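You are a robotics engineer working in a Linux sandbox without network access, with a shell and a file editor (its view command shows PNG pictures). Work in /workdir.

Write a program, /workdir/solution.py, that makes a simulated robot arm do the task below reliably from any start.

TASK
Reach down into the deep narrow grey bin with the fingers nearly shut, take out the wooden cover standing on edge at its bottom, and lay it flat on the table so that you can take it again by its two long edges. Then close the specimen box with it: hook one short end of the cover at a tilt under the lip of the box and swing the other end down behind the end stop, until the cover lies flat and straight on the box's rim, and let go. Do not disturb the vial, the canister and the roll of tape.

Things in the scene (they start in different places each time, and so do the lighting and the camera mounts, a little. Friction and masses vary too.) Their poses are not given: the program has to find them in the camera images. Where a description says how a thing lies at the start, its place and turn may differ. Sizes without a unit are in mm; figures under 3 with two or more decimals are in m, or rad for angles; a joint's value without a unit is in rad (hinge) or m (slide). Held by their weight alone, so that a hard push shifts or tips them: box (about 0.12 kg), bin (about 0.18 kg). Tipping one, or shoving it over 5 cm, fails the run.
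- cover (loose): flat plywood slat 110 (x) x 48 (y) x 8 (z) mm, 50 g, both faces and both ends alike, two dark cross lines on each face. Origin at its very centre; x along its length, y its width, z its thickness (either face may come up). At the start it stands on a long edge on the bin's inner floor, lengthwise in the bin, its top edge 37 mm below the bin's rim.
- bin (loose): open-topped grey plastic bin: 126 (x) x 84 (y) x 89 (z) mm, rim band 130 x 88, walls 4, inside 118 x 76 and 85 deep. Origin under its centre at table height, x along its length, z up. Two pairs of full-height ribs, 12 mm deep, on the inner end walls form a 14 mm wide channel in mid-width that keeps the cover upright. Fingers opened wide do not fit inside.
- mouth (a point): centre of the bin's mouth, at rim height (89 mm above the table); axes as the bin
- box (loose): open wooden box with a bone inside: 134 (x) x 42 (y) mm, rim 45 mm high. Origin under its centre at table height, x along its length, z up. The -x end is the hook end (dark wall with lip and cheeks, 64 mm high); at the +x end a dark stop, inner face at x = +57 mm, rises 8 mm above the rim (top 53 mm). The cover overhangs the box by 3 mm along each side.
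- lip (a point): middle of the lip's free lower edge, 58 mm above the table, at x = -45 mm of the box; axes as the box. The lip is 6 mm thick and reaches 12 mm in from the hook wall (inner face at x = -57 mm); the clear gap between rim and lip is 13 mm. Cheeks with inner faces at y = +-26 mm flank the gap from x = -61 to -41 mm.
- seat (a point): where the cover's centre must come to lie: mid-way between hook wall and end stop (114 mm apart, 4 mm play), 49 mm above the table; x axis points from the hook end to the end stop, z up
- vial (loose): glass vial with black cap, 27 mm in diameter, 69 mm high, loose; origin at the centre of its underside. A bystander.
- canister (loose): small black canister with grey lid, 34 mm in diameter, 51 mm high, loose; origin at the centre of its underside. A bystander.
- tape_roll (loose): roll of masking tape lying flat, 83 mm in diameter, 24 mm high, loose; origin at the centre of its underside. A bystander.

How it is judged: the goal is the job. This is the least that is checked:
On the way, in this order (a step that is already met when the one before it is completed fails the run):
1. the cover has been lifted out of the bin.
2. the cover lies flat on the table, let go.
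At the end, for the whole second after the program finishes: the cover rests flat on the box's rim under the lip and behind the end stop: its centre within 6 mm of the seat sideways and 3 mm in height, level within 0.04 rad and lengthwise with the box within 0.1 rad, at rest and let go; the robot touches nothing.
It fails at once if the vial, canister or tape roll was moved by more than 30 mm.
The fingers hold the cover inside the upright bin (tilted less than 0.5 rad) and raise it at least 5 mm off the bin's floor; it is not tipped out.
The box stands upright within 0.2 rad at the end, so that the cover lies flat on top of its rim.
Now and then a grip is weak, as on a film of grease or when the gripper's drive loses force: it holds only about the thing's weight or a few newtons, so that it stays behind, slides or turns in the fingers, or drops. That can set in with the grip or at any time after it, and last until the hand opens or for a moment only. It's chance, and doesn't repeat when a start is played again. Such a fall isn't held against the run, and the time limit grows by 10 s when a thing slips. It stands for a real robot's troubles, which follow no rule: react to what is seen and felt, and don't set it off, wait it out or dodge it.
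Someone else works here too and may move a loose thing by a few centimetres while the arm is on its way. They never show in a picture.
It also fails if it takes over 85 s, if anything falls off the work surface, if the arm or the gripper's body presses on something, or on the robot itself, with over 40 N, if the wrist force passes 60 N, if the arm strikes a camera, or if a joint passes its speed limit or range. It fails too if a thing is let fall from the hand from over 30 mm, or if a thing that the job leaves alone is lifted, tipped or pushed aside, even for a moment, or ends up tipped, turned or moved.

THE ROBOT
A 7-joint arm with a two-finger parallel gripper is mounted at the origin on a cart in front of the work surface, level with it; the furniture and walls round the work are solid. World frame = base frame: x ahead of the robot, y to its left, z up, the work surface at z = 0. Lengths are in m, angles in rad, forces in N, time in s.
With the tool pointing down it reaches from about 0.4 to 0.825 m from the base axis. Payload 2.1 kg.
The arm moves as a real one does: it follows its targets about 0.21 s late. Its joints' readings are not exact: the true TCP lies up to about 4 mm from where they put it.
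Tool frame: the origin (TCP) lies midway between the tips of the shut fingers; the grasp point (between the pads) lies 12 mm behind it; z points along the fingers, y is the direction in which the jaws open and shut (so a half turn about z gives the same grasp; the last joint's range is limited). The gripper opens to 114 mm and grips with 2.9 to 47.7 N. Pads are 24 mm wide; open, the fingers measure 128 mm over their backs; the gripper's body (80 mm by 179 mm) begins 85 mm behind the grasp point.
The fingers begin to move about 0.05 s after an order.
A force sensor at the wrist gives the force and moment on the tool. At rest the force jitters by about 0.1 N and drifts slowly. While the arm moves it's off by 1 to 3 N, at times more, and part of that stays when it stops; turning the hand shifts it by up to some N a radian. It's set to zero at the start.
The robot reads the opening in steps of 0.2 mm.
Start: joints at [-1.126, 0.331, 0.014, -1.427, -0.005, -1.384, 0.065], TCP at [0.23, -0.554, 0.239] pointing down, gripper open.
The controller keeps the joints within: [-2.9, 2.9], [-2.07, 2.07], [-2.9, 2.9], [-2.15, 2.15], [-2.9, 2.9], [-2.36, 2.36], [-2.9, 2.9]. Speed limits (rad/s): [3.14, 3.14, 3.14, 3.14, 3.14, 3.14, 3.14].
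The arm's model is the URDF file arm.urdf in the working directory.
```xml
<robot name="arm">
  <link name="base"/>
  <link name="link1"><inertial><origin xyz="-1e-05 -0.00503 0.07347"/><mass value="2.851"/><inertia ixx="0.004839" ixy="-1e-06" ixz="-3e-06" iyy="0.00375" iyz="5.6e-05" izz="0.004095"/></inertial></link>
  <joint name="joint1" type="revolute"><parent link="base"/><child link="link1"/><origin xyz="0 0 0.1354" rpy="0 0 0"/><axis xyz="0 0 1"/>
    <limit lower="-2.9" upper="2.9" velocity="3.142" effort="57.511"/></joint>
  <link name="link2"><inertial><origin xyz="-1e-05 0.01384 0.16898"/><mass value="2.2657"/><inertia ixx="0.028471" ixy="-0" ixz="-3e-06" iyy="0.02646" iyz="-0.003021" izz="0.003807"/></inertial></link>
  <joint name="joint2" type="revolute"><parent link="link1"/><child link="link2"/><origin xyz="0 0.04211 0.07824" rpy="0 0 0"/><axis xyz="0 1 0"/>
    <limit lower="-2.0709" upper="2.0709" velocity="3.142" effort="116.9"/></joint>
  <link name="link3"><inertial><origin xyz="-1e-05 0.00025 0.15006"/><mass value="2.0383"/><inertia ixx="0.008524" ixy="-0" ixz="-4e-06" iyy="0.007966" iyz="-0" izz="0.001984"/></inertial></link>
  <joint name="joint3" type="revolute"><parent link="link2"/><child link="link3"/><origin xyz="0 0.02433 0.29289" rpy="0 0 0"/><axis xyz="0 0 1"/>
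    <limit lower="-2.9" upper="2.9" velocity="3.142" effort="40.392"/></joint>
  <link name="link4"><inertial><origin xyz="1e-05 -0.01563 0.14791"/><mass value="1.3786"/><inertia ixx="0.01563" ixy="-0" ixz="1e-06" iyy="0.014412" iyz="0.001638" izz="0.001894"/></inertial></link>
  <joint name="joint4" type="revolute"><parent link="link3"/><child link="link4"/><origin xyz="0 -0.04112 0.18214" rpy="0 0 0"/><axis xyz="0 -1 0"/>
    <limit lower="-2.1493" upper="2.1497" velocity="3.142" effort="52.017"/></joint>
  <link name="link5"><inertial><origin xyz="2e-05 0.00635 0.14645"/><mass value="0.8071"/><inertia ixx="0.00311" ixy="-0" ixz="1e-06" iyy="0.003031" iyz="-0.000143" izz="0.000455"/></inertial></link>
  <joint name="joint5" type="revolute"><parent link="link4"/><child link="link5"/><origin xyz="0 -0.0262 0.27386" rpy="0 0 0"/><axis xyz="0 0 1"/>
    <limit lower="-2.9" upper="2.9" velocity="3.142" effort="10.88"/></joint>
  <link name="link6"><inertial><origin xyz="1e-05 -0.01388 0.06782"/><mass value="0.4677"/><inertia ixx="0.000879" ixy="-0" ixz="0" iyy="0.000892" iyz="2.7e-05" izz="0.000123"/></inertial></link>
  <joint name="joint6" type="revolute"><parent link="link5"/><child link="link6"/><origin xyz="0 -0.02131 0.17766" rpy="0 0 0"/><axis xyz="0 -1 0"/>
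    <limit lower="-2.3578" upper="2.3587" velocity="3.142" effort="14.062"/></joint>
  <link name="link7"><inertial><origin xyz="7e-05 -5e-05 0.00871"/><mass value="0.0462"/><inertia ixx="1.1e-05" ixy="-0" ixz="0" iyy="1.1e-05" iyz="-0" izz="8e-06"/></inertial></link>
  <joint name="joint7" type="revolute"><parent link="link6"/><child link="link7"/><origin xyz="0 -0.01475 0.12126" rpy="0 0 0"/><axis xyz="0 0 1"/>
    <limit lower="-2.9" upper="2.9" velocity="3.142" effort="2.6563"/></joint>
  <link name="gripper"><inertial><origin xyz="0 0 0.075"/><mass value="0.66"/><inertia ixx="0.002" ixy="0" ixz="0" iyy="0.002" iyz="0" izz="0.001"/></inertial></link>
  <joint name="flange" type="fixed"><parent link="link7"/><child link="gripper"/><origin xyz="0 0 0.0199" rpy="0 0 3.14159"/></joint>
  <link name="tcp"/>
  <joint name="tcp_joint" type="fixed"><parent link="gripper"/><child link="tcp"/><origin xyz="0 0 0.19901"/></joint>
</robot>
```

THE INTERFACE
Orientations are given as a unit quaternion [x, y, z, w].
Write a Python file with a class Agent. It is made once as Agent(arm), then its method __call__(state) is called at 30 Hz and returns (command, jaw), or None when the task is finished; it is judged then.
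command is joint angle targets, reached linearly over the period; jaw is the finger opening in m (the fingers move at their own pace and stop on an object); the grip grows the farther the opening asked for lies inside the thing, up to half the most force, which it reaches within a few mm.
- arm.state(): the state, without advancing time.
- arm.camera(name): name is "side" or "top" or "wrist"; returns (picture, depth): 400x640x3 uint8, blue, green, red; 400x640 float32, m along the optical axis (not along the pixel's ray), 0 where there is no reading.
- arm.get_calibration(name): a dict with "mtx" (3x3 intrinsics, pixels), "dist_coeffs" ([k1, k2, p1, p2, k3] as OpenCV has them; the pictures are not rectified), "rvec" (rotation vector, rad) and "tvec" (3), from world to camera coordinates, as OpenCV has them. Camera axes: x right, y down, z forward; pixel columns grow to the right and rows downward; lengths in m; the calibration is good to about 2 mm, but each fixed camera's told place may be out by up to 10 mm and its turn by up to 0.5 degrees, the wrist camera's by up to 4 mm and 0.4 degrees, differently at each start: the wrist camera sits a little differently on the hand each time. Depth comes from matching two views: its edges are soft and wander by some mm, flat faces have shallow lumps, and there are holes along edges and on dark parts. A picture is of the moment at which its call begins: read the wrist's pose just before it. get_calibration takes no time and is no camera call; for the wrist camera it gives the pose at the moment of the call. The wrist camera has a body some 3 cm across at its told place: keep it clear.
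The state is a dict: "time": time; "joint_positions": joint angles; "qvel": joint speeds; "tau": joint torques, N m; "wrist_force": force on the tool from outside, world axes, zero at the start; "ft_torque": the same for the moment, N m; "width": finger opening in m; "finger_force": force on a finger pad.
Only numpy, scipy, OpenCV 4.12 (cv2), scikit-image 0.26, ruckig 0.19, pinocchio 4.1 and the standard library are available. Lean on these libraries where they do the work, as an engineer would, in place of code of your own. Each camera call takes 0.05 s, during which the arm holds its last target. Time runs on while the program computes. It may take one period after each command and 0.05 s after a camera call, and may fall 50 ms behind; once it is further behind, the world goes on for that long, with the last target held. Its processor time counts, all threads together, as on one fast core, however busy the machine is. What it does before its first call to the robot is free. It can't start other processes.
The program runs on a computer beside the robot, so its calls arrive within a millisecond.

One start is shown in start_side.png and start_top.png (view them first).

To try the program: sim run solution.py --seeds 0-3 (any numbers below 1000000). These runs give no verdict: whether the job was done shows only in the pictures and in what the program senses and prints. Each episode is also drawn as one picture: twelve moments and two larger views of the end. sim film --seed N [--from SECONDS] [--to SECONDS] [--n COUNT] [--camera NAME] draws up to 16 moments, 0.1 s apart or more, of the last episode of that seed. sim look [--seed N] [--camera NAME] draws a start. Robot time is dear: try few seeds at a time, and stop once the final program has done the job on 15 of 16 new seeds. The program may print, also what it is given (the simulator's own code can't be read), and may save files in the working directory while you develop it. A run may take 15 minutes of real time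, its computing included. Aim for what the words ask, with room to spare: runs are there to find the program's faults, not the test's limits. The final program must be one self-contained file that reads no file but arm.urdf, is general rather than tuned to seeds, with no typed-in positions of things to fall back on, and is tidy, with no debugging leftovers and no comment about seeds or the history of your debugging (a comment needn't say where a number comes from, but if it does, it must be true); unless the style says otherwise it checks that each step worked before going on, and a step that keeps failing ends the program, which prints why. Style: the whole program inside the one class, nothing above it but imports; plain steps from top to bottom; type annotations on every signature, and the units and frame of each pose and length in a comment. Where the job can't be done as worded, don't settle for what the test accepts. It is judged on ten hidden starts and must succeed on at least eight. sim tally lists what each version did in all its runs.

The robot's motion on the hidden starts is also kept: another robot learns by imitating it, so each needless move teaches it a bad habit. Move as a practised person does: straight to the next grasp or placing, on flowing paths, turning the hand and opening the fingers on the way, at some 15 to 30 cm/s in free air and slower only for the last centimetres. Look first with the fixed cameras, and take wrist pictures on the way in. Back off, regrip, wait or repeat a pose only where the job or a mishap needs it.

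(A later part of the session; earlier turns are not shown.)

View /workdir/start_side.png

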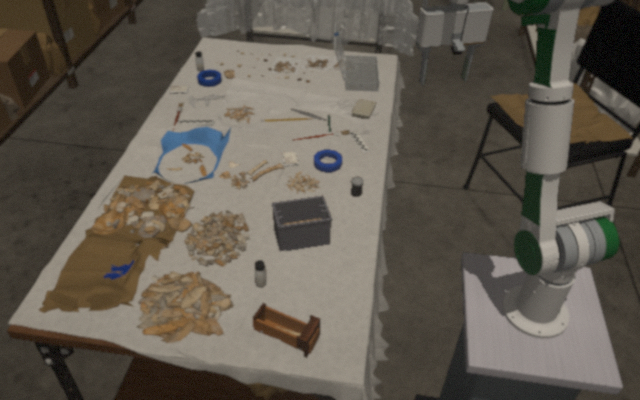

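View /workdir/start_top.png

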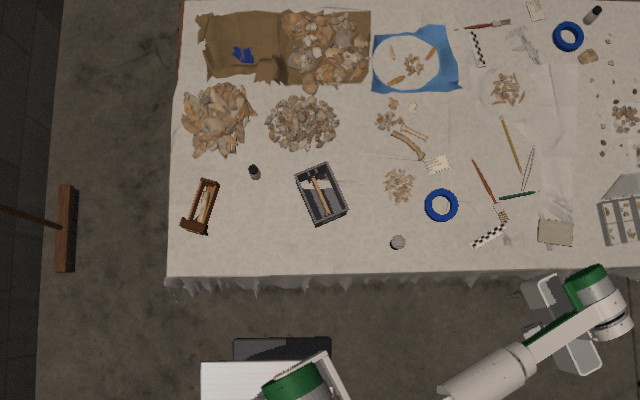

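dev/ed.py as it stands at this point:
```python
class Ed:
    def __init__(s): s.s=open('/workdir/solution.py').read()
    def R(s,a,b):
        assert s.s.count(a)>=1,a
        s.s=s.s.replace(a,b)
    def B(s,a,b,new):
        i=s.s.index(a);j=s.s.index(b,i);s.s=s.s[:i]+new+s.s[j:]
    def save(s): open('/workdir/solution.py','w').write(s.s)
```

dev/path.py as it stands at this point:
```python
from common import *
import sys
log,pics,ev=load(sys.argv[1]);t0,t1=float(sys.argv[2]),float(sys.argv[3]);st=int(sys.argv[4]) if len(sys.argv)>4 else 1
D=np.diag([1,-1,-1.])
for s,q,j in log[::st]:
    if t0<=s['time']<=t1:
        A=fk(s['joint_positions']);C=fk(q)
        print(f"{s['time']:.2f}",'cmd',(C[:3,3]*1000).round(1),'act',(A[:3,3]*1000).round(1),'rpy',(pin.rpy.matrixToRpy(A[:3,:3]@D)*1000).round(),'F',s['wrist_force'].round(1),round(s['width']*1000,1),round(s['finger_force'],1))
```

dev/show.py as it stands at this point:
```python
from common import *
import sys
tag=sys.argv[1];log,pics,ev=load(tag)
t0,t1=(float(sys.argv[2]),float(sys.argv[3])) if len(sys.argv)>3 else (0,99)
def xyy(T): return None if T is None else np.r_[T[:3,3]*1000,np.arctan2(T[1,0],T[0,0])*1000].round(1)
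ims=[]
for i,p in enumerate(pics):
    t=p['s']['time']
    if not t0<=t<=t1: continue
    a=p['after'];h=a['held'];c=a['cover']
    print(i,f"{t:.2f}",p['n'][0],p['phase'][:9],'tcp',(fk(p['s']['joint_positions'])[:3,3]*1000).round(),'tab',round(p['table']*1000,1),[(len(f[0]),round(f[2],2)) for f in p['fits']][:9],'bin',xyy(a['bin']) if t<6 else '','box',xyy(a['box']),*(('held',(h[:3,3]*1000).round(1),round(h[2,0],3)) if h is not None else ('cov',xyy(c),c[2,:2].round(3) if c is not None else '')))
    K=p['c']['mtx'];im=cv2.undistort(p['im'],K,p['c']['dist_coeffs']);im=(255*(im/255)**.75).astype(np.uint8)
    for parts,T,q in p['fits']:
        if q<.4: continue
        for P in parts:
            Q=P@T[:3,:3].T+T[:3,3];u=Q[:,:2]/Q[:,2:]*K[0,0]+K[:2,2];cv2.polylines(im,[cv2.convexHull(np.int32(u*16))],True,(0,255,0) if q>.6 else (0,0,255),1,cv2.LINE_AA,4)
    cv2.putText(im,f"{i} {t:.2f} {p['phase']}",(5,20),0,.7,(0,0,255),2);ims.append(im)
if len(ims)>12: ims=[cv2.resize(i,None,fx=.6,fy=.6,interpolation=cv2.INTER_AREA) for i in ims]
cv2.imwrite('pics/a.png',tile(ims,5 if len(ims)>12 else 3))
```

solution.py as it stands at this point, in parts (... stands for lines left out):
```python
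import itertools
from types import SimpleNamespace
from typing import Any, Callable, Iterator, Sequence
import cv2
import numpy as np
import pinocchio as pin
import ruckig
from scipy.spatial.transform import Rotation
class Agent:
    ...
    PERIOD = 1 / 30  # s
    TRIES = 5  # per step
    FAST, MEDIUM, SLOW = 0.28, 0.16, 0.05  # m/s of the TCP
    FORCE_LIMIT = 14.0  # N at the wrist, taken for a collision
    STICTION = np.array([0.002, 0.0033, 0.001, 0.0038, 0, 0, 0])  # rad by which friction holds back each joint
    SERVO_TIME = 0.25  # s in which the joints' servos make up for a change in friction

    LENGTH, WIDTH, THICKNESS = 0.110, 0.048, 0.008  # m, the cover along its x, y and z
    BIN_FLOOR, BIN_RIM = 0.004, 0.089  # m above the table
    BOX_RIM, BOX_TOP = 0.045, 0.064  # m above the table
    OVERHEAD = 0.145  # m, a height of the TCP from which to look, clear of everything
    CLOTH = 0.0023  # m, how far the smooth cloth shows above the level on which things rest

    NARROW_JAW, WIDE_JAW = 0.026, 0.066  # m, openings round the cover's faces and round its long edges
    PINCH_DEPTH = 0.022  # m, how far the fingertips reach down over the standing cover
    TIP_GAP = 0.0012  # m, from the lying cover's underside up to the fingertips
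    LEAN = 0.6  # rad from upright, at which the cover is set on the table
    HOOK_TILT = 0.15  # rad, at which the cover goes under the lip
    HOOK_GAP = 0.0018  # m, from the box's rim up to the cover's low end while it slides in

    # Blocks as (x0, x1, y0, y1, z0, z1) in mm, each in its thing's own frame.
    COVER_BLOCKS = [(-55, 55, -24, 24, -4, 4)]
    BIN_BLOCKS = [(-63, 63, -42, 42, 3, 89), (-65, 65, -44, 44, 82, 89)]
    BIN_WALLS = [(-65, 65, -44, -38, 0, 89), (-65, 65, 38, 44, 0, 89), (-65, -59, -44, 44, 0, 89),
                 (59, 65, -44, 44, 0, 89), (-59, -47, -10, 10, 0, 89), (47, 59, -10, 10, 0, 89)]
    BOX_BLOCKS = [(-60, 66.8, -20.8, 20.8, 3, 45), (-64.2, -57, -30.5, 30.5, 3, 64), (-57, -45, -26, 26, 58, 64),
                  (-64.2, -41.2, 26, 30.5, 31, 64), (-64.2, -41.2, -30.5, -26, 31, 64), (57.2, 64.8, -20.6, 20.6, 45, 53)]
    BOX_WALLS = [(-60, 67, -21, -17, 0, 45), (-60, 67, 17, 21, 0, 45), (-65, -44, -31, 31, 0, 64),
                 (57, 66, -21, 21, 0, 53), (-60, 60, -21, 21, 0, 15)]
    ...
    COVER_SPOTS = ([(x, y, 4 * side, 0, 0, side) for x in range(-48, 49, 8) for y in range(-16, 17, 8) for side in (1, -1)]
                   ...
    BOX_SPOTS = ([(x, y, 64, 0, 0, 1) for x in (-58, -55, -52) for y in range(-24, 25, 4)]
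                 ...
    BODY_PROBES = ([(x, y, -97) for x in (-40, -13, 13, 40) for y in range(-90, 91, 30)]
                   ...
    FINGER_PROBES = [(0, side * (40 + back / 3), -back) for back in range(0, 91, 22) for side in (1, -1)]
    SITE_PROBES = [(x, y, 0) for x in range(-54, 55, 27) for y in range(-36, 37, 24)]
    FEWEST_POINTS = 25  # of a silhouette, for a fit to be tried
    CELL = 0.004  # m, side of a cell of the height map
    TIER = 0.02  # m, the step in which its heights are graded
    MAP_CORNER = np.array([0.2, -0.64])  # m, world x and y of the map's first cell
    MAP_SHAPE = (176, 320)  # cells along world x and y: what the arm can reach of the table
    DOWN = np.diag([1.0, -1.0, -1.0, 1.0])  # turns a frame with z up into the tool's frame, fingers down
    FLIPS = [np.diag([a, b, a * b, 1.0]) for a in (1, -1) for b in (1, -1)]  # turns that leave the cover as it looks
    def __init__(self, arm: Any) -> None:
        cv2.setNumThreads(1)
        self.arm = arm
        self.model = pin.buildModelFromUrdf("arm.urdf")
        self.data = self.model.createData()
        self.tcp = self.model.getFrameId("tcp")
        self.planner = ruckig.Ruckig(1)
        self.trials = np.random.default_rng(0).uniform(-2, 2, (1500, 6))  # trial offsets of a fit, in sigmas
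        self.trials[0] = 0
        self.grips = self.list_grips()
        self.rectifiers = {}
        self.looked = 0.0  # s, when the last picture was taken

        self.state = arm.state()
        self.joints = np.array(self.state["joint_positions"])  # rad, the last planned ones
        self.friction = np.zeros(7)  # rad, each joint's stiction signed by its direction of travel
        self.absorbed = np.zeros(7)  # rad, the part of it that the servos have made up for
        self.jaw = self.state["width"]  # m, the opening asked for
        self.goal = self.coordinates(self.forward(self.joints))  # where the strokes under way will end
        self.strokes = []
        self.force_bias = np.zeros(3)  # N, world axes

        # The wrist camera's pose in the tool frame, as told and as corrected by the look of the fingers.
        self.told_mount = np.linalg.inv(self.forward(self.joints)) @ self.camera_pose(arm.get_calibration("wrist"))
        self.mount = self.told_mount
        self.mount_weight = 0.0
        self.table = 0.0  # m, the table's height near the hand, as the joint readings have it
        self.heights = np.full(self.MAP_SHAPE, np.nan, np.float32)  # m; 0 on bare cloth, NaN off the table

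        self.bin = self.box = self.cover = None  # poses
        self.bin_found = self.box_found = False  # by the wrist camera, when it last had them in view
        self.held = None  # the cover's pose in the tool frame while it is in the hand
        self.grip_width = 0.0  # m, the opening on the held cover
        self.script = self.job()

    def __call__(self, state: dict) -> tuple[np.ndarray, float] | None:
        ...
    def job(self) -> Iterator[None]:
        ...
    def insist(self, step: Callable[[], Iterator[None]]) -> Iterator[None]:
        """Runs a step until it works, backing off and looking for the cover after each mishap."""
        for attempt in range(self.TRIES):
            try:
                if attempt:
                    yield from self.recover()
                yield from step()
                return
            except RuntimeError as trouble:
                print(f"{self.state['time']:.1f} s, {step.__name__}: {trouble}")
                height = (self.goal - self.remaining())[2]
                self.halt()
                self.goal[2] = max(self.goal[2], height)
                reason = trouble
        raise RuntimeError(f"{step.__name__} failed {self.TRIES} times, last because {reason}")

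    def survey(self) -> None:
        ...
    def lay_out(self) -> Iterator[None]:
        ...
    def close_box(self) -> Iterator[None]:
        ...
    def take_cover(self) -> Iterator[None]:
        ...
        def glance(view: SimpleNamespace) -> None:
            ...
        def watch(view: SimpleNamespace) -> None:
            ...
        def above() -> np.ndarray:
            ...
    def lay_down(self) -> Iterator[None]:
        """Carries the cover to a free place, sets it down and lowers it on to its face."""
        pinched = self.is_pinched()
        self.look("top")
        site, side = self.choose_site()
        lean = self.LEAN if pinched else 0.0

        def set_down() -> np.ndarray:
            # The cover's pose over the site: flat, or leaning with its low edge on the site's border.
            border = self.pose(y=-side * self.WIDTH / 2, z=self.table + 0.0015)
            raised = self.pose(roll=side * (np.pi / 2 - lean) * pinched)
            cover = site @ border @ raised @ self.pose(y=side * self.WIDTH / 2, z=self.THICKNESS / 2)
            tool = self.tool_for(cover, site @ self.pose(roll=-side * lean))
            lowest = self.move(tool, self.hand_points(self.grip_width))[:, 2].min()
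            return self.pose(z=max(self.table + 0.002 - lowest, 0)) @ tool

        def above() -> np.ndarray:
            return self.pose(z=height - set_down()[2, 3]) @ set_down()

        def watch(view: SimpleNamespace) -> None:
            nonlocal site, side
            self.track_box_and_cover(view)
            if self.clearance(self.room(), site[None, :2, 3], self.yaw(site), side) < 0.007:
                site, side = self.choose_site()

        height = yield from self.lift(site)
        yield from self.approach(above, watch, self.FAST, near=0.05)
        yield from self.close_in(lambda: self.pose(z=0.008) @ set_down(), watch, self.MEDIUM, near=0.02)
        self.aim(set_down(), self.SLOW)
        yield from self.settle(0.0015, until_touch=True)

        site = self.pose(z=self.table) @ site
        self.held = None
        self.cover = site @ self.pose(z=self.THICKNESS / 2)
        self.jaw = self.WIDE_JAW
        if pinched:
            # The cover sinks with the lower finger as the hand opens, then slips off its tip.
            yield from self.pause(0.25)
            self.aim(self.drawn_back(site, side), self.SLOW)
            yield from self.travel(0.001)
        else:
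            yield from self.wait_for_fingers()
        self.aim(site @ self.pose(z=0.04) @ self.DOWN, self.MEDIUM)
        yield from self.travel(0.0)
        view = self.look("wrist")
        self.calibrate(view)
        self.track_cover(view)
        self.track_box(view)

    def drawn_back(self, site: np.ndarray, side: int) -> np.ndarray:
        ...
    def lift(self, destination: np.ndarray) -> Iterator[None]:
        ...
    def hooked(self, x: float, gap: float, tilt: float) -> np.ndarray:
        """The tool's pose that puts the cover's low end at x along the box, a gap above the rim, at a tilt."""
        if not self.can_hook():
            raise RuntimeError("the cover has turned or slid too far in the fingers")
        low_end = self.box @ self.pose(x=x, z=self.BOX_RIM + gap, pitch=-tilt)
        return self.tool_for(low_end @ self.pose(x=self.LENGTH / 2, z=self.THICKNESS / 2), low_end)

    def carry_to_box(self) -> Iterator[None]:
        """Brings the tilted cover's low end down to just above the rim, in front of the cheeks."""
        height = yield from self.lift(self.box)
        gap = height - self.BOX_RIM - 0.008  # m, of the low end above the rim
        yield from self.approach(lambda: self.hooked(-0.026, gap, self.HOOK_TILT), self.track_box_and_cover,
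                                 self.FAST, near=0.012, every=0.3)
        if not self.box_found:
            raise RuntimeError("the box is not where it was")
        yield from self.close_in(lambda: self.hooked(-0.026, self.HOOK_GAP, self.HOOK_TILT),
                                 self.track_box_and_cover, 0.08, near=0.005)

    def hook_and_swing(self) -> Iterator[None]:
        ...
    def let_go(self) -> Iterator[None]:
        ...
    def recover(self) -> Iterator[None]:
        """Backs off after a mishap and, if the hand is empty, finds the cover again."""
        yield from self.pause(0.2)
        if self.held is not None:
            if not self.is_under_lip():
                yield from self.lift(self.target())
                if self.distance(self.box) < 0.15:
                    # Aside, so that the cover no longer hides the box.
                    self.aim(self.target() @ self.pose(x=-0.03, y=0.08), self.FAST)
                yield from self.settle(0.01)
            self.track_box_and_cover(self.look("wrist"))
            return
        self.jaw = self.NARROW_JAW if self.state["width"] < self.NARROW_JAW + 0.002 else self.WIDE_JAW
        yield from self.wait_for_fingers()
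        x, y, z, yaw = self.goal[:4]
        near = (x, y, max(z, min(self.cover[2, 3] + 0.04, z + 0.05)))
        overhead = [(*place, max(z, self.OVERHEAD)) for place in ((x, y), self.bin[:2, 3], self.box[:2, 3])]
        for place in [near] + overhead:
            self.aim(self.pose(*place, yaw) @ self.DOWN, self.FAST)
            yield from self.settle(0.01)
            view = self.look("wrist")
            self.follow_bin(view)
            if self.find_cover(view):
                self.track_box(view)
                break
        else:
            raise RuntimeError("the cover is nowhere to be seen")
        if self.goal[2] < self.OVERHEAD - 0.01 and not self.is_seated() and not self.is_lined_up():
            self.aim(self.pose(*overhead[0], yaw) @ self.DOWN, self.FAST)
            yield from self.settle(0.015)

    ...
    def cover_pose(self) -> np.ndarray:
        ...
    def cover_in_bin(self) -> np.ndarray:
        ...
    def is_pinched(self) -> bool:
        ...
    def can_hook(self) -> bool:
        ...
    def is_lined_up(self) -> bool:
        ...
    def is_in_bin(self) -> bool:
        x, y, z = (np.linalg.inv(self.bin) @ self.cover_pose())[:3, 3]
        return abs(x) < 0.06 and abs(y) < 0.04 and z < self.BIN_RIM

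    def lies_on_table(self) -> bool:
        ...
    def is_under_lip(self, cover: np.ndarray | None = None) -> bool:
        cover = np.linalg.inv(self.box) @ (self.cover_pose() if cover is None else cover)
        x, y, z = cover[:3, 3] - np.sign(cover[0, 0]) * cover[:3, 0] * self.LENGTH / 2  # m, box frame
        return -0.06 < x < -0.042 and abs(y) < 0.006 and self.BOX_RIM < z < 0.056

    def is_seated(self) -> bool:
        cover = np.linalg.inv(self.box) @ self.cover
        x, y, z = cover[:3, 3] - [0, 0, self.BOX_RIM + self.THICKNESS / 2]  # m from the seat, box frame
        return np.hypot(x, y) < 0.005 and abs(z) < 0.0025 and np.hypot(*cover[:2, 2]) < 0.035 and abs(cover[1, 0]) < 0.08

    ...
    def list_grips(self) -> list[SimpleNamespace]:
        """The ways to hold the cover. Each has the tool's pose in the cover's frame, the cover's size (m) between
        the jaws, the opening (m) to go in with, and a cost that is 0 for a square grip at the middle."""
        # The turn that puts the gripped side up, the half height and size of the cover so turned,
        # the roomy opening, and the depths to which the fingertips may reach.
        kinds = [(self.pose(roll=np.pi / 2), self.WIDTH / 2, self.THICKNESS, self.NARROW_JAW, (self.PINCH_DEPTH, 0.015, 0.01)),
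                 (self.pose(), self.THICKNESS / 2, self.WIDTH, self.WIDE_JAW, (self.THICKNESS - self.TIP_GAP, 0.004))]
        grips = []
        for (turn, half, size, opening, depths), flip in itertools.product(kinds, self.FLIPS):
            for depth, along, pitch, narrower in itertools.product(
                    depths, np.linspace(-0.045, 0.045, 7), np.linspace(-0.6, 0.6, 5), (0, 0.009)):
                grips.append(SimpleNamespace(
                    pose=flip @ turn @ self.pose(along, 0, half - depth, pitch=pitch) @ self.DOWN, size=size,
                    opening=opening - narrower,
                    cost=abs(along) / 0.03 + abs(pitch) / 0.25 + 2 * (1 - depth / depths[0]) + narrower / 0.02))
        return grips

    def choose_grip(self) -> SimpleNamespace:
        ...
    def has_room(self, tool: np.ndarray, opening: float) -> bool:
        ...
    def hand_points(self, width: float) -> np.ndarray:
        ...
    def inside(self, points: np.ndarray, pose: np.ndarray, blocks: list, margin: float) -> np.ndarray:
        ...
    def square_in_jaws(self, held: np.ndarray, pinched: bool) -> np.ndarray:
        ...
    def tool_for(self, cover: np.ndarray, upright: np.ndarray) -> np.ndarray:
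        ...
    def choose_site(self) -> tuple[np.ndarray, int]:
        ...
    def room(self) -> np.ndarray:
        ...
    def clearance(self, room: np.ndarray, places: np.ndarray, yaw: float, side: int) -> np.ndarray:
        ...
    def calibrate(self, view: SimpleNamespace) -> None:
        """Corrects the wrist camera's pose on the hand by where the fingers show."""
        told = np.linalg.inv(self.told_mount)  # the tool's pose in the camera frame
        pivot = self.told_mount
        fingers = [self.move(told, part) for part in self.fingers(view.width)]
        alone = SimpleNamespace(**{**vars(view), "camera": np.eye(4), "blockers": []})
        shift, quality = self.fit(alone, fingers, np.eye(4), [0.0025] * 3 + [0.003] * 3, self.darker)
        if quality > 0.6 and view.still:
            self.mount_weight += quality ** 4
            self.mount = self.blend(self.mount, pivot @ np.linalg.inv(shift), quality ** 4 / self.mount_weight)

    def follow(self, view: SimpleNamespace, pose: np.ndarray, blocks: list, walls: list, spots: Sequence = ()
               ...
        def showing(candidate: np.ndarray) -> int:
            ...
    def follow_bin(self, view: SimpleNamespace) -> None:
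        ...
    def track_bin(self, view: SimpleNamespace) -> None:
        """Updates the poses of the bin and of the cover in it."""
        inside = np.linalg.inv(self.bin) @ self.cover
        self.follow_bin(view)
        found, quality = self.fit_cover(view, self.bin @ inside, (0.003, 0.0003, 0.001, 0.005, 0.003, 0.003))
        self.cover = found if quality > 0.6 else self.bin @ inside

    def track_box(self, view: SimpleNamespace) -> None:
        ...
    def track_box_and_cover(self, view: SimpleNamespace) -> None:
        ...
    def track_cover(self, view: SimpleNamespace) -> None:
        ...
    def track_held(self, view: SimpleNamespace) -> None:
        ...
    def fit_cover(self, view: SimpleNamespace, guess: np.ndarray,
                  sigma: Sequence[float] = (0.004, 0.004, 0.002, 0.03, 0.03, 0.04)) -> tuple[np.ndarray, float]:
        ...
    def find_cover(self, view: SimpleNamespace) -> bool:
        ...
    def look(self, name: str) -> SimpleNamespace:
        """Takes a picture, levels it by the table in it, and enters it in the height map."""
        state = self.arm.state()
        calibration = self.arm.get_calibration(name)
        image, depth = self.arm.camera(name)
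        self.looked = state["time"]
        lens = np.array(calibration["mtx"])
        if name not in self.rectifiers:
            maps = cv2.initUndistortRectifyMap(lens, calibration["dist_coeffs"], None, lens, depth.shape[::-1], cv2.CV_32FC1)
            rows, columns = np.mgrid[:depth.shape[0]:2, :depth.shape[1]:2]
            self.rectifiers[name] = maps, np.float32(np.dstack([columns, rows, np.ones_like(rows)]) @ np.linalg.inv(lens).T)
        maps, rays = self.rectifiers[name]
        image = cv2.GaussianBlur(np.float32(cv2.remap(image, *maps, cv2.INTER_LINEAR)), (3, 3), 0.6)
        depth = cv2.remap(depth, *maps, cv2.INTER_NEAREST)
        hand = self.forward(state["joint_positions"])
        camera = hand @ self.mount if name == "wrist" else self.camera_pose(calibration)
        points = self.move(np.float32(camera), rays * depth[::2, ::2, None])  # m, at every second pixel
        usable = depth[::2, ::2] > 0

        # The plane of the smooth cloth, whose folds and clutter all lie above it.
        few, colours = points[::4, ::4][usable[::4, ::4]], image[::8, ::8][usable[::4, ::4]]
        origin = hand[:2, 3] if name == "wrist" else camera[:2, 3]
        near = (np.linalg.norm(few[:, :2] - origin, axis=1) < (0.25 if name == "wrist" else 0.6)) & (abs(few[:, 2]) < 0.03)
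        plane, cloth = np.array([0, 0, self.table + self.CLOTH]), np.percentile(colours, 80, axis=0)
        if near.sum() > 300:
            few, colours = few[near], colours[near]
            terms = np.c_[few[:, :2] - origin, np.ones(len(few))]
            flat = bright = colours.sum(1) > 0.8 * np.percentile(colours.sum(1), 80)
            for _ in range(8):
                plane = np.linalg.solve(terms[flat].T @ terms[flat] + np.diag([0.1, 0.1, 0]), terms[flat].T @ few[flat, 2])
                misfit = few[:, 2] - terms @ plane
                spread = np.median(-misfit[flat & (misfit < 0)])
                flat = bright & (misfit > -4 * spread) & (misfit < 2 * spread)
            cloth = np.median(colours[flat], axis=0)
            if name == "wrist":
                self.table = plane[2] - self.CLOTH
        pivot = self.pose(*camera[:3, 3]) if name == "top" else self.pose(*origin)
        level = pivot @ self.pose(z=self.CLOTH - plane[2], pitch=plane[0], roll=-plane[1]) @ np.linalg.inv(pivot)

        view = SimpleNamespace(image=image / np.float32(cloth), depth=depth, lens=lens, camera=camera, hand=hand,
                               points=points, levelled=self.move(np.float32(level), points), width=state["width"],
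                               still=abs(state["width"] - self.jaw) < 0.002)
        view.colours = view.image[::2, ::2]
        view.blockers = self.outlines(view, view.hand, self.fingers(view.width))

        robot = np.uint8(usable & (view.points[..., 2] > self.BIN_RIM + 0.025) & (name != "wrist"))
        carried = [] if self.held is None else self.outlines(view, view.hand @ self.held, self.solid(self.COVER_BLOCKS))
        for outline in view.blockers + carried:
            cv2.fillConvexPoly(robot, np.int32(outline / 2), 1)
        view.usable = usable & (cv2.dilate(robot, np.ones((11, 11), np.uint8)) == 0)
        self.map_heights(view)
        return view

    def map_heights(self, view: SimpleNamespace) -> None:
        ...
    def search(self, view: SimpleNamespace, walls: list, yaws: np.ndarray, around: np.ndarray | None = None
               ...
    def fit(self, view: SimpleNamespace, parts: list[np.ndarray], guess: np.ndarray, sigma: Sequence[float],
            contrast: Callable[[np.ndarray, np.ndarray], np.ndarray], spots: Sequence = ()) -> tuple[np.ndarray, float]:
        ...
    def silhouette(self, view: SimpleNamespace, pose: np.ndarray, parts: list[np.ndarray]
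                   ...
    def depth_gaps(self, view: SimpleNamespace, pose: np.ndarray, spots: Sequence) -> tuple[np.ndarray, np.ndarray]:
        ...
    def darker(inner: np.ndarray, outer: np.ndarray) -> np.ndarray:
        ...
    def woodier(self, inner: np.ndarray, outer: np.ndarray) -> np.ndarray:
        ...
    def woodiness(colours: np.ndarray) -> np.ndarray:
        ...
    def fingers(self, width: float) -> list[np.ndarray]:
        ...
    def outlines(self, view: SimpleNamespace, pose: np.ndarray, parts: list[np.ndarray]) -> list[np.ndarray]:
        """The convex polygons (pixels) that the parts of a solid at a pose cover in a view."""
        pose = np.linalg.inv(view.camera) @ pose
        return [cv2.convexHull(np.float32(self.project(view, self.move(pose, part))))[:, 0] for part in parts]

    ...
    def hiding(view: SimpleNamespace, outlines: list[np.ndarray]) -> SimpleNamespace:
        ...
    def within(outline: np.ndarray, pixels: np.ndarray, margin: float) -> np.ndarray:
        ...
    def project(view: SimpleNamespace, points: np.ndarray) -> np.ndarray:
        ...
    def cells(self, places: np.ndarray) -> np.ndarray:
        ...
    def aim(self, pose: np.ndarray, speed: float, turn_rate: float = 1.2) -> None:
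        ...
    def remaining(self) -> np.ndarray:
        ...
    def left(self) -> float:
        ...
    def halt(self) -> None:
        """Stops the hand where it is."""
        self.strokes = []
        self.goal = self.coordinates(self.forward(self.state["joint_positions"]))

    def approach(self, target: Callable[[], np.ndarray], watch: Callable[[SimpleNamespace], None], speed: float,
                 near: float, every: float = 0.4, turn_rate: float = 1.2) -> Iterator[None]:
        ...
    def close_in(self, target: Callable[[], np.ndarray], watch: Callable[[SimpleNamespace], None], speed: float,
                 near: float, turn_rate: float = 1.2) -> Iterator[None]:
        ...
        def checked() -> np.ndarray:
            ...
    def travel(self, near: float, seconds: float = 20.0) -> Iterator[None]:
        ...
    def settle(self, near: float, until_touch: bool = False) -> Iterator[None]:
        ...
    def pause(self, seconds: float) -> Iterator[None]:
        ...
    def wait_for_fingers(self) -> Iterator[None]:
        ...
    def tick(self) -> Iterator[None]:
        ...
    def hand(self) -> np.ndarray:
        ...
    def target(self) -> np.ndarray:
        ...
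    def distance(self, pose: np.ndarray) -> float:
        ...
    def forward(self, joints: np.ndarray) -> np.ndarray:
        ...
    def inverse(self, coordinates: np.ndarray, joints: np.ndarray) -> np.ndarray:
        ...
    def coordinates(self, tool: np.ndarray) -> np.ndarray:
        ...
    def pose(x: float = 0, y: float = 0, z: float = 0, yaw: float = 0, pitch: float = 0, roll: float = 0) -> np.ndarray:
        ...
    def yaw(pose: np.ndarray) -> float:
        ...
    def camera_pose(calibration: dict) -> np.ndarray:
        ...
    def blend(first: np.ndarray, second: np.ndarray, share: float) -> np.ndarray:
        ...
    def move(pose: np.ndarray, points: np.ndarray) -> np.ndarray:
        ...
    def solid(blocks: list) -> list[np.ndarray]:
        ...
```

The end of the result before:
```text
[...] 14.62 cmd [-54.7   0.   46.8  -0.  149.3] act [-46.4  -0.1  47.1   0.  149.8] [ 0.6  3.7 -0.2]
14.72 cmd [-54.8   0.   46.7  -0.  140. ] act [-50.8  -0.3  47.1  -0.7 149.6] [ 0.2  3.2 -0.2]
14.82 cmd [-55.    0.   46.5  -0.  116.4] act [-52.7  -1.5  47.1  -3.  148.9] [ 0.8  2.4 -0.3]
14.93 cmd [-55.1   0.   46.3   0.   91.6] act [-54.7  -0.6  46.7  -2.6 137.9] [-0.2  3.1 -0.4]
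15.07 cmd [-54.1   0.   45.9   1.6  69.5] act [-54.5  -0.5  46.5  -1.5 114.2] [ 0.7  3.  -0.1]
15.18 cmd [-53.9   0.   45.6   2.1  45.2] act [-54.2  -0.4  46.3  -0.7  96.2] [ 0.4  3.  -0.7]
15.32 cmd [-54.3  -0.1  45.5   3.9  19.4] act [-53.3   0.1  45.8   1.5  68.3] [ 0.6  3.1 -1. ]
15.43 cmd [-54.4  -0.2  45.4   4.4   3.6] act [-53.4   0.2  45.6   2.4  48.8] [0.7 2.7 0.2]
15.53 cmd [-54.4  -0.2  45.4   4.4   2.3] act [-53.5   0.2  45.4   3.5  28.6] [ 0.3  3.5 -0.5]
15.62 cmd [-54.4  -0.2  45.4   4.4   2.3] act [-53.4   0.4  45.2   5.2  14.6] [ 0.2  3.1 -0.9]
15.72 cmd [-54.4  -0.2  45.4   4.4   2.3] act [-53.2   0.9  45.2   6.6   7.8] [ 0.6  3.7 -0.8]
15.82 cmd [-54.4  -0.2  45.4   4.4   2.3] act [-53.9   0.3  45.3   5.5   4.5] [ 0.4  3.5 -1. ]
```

```bash
cd /workdir && python3 - <<'E'
import sys;sys.path.insert(0,'dev')
from ed import Ed
e=Ed()
e.R("TIP_GAP = 0.0012 ","TIP_GAP = 0.0024 ")
e.R("NARROW_JAW, WIDE_JAW = 0.026, 0.066","NARROW_JAW, WIDE_JAW = 0.023, 0.066")
e.R("np.linspace(-0.6, 0.6, 5), (0, 0.009))","np.linspace(-0.6, 0.6, 5), (0, 0.008))")
e.R("        usable = depth[::2, ::2] > 0\n","        usable = depth[::2, ::2] > 0.1  # m; anything nearer is the gripper's body\n")
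e.save()
E
sed 's/TIP_GAP = 0.0024 /TIP_GAP = 0.0050 /' solution.py | cat - dev/hook.py > dev/gap.py; sim run dev/gap.py --seeds 7
```

```text
seed 7: ran (17.79 s, 0.34 s of it while the program computed)
  peaks (forces smoothed over 0.04 s; joint_speed as a share of its limit): {'wrist_N': 1.81, 'joint_speed': 0.53}
  printed:
    The box is closed.
    68668 0.0:take_cover 5.4:lay_down 5.4:lift 10.0:take_cover 11.2:carry_to_box 11.2:lift 13.7:hook_and_swing 15.5:let_go
    seat mm [ 0.  -0.3 -0.3] tilt [0.008 0.003] yaw 0.004 mount [ 1.4 -0.3 -0.2  0.9  0.1  0.1]
seed 7 drawn, picture: /workdir/pics/film_34_7.png
1 run
```

```bash
cd /workdir && python3 dev/path.py 68668 10.8 11.8 2; python3 dev/show.py 68668 9 17
```

View /workdir/pics/film_34_7.png

```text
10.85 cmd [440.9  44.8   3.2] act [440.5  44.6   5.2] rpy [  1.   1. 630.] F [-2.1  0.7  0.3] 65.9 0.0
10.92 cmd [440.9  44.8   3.2] act [440.7  44.7   4.3] rpy [  0.   1. 631.] F [-1.6  0.6 -0.1] 65.9 0.0
10.98 cmd [440.9  44.8   3.2] act [440.8  44.8   3.8] rpy [  0.   0. 632.] F [-1.5  0.7  0. ] 63.1 0.0
11.05 cmd [440.9  44.8   3.2] act [440.9  45.    3.6] rpy [  0.  -0. 632.] F [-1.6  0.8 -0.1] 55.7 0.0
11.12 cmd [440.9  44.8   3.2] act [441.   45.    3.5] rpy [ -0.  -0. 633.] F [-1.7  0.7  0. ] 47.3 24.5
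11.18 cmd [440.9  44.8   3.5] act [441.   45.    3.5] rpy [ -0.  -0. 633.] F [-1.9  0.1  0.5] 46.8 23.9
11.25 cmd [440.9  44.8   5.5] act [441.   45.    3.5] rpy [ -0.  -0. 633.] F [-1.8  0.4  0.6] 46.8 23.8
11.32 cmd [440.9  44.8  11. ] act [441.   45.    3.5] rpy [ -0.  -0. 633.] F [-1.7  0.2  0.7] 46.8 23.8
11.38 cmd [440.9  44.8  20.5] act [440.8  45.1   3.9] rpy [ -0.  -0. 633.] F [-1.5  0.2 -1.3] 46.8 23.8
11.45 cmd [440.9  44.8  32.7] act [439.9  44.8   6.4] rpy [  1.   2. 632.] F [-1.8  0.2 -1. ] 46.8 23.8
11.52 cmd [440.9  44.8  46. ] act [439.4  44.5  11.9] rpy [  2.   4. 632.] F [-2.3  0.3 -1.6] 46.8 23.8
11.58 cmd [440.9  44.8  59.3] act [439.8  44.2  20.1] rpy [  2.   4. 631.] F [-1.8 -0.1 -1. ] 46.8 23.8
11.65 cmd [440.9  44.7  72.2] act [440.6  44.1  30.1] rpy [  1.   2. 631.] F [-1.6  1.1 -1.1] 46.8 23.8
11.72 cmd [441.3  43.9  83.3] act [441.2  44.3  41.2] rpy [  0.   0. 631.] F [-2.7 -0.1 -0.4] 46.8 23.8
11.78 cmd [442.8  40.6  90.8] act [441.6  44.4  53. ] rpy [ -0.  -1. 631.] F [-2.7 -0.6 -2.2] 46.8 23.8
14 9.98 w lift tcp [439.  46.  37.] tab -0.7 [(4, 0.88), (1, 1.0)] bin  box [ 518.  -170.5    0.5 -216.3] cov [440.9  44.7   3.3 631.7] [0. 0.]
15 10.33 w take_cove tcp [440.  43.  36.] tab -0.8 [(4, 0.89), (1, 0.99), (6, 0.93)] bin  box [ 517.7 -169.3   -0.1 -218.8] cov [440.9  44.8   3.2 632.4] [0. 0.]
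16 11.95 w lift tcp [443.  42.  79.] tab -0.9 [(1, 0.95), (6, 0.69), (6, 0.69), (6, 0.04)] bin  box [ 517.7 -169.3   -0.1 -218.8] held [-0.4 -0.4  0.4] 0.008
17 12.39 w lift tcp [463.  -2.  96.] tab -1.0 [(1, 0.86), (6, 0.92)] bin  box [ 517.3 -169.1   -0.1 -215.5] held [-1.8 -0.4  0.5] 0.007
18 12.74 w lift tcp [498. -74.  99.] tab -1.0 [(1, 0.87), (6, 0.96)] bin  box [ 516.8 -169.2   -0.7 -213.4] held [-0.5 -0.4  0.4] 0.008
19 13.03 w lift tcp [ 525. -134.  101.] tab -1.0 [(1, 0.9), (6, 0.99)] bin  box [ 516.8 -169.3   -1.  -213.4] held [-0.4 -0.4  0.4] 0.008
20 13.38 w lift tcp [ 540. -172.   96.] tab -1.1 [(1, 0.74), (6, 1.0)] bin  box [ 517.1 -169.1   -0.6 -214.6] held [-0.5 -0.4  0.5] 0.011
21 13.69 w lift tcp [ 544. -175.   78.] tab -1.1 [(1, 0.78)] bin  box [ 517.1 -169.1   -0.6 -214.6] held [-1.7 -0.5  0.4] 0.006
22 14.74 w hook_and_ tcp [ 518. -170.   58.] tab -1.1 [(1, 0.99), (6, 1.0)] bin  box [ 516.7 -169.    -1.3 -216.3] held [-1.6 -0.4  0.6] 0.009
23 14.99 w hook_and_ tcp [ 519. -170.   55.] tab -1.0 [(1, 1.0), (6, 1.0)] bin  box [ 516.8 -169.    -1.2 -214. ] held [-1.5 -0.5  0.4] 0.008
24 16.44 w let_go tcp [ 518. -170.  105.] tab -0.9 [(1, 0.99), (6, 1.0)] bin  box [ 516.7 -169.2   -0.8 -215.3] cov [ 516.6 -169.5   47.8 -211.3] [-0.008 -0.003]
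```

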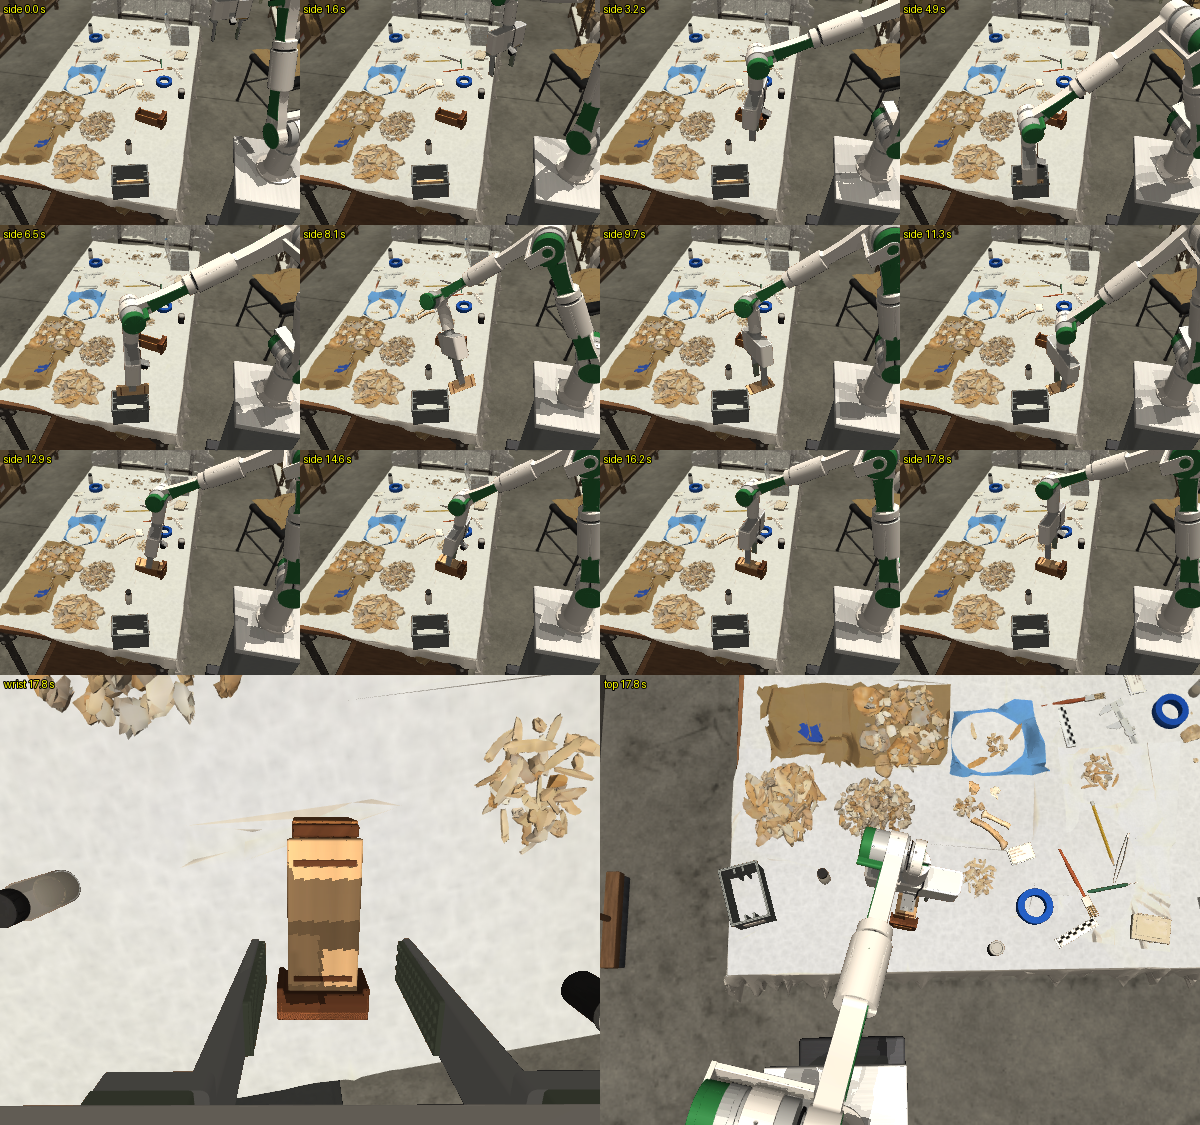

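```bash
cd /workdir && python3 - <<'E'
import sys;sys.path.insert(0,'dev')
from ed import Ed
e=Ed()
e.R("TIP_GAP = 0.0024 ","TIP_GAP = 0.002 ")
e.R("        pivot = self.told_mount\n","")
e.R("            self.mount = self.blend(self.mount, pivot @ np.linalg.inv(shift), quality ** 4 / self.mount_weight)",
    "            self.mount = self.blend(self.mount, self.told_mount @ np.linalg.inv(shift), quality ** 4 / self.mount_weight)")
e.R("        self.bin = self.box = self.cover = None  # poses\n","        self.bin = self.box = self.cover = None  # poses in the world frame\n")
e.R("        self.rectifiers = {}\n","        self.rectifiers = {}  # per camera, the maps that undistort its pictures and its pixels' rays\n")
e.R("        self.mount_weight = 0.0\n","        self.mount_weight = 0.0  # of the pictures that have gone into the correction\n")
e.R("        self.strokes = []\n        self.force_bias","        self.strokes = []  # the straight moves under way\n        self.force_bias")
e.R("self.goal = self.coordinates(self.forward(self.joints))  # where the strokes under way will end",
    "self.goal = self.coordinates(self.forward(self.joints))  # m and rad, world frame: where the strokes will end")
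e.R("                height = (self.goal - self.remaining())[2]\n","                height = (self.goal - self.remaining())[2]  # m, the TCP's last commanded z\n")
e.R("        height = yield from self.lift(site)\n","        height = yield from self.lift(site)  # m, world z of the TCP\n")
e.R("        height = yield from self.lift(self.box)\n","        height = yield from self.lift(self.box)  # m, world z of the TCP\n")
e.R("        near = (x, y, max(z, min(self.cover[2, 3] + 0.04, z + 0.05)))\n",
    "        # Places (m, world frame) of the TCP to look from: close by, then over the spot, the bin and the box.\n        near = (x, y, max(z, min(self.cover[2, 3] + 0.04, z + 0.05)))\n")
e.R('''puts the cover's low end at x along the box, a gap above the rim, at a tilt."""''',
    '''puts the cover's low end at x (m, box frame), a gap (m) above the rim, at a tilt (rad)."""''')
e.R("        inside = np.linalg.inv(self.bin) @ self.cover\n","        inside = np.linalg.inv(self.bin) @ self.cover  # the cover's pose in the bin's frame\n")
e.R("        x, y, z = (np.linalg.inv(self.bin) @ self.cover_pose())[:3, 3]\n","        x, y, z = (np.linalg.inv(self.bin) @ self.cover_pose())[:3, 3]  # m, bin frame\n")
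e.R("        cover = np.linalg.inv(self.box) @ (self.cover_pose() if cover is None else cover)\n","        cover = np.linalg.inv(self.box) @ (self.cover_pose() if cover is None else cover)  # box frame\n")
e.R("        cover = np.linalg.inv(self.box) @ self.cover\n","        cover = np.linalg.inv(self.box) @ self.cover  # box frame\n")
e.R("        pose = np.linalg.inv(view.camera) @ pose\n        return [cv2","        pose = np.linalg.inv(view.camera) @ pose  # camera frame\n        return [cv2")
e.save()
E
awk '{ if (length($0)>124) print FILENAME": "FNR": "length($0) }' solution.py
python3 - <<'E'
import ast,re
s=open('/workdir/solution.py').read();t=ast.parse(s)
for n in ast.walk(t):
    if isinstance(n,ast.FunctionDef):
        if n.returns is None or any(a.annotation is None for a in n.args.args if a.arg!='self'): print('unannotated',n.name)
        if len(re.findall(r'\b'+n.name+r'\b',s))<2 and not n.name.startswith('__'): print('unused',n.name)
        if not ast.get_docstring(n): print('nodoc',n.name,end='; ')
for c in set(re.findall(r'\b[A-Z][A-Z_]{2,}\b',s)):
    if len(re.findall(r'\b'+c+r'\b',s))<2: print('once',c)
E
python3 -m pyflakes solution.py 2>&1 | head
```

```text
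solution.py: 429: 127
solution.py: 460: 130
solution.py: 462: 126
solution.py: 491: 126
solution.py: 562: 125
solution.py: 668: 125
solution.py: 772: 126
solution.py: 779: 125
solution.py: 1037: 129
nodoc __init__; nodoc __call__; nodoc job; nodoc cover_pose; nodoc is_in_bin; nodoc lies_on_table; nodoc is_under_lip; nodoc is_seated; nodoc follow_bin; nodoc track_box_and_cover; nodoc pause; nodoc glance; nodoc watch; nodoc above; nodoc set_down; nodoc above; nodoc watch; nodoc showing; nodoc checked; once INTER_AREA
once LOCAL
once CC_STAT_AREA
once BORDER_REPLICATE
once INTER_NEAREST
once TM_CCORR
```

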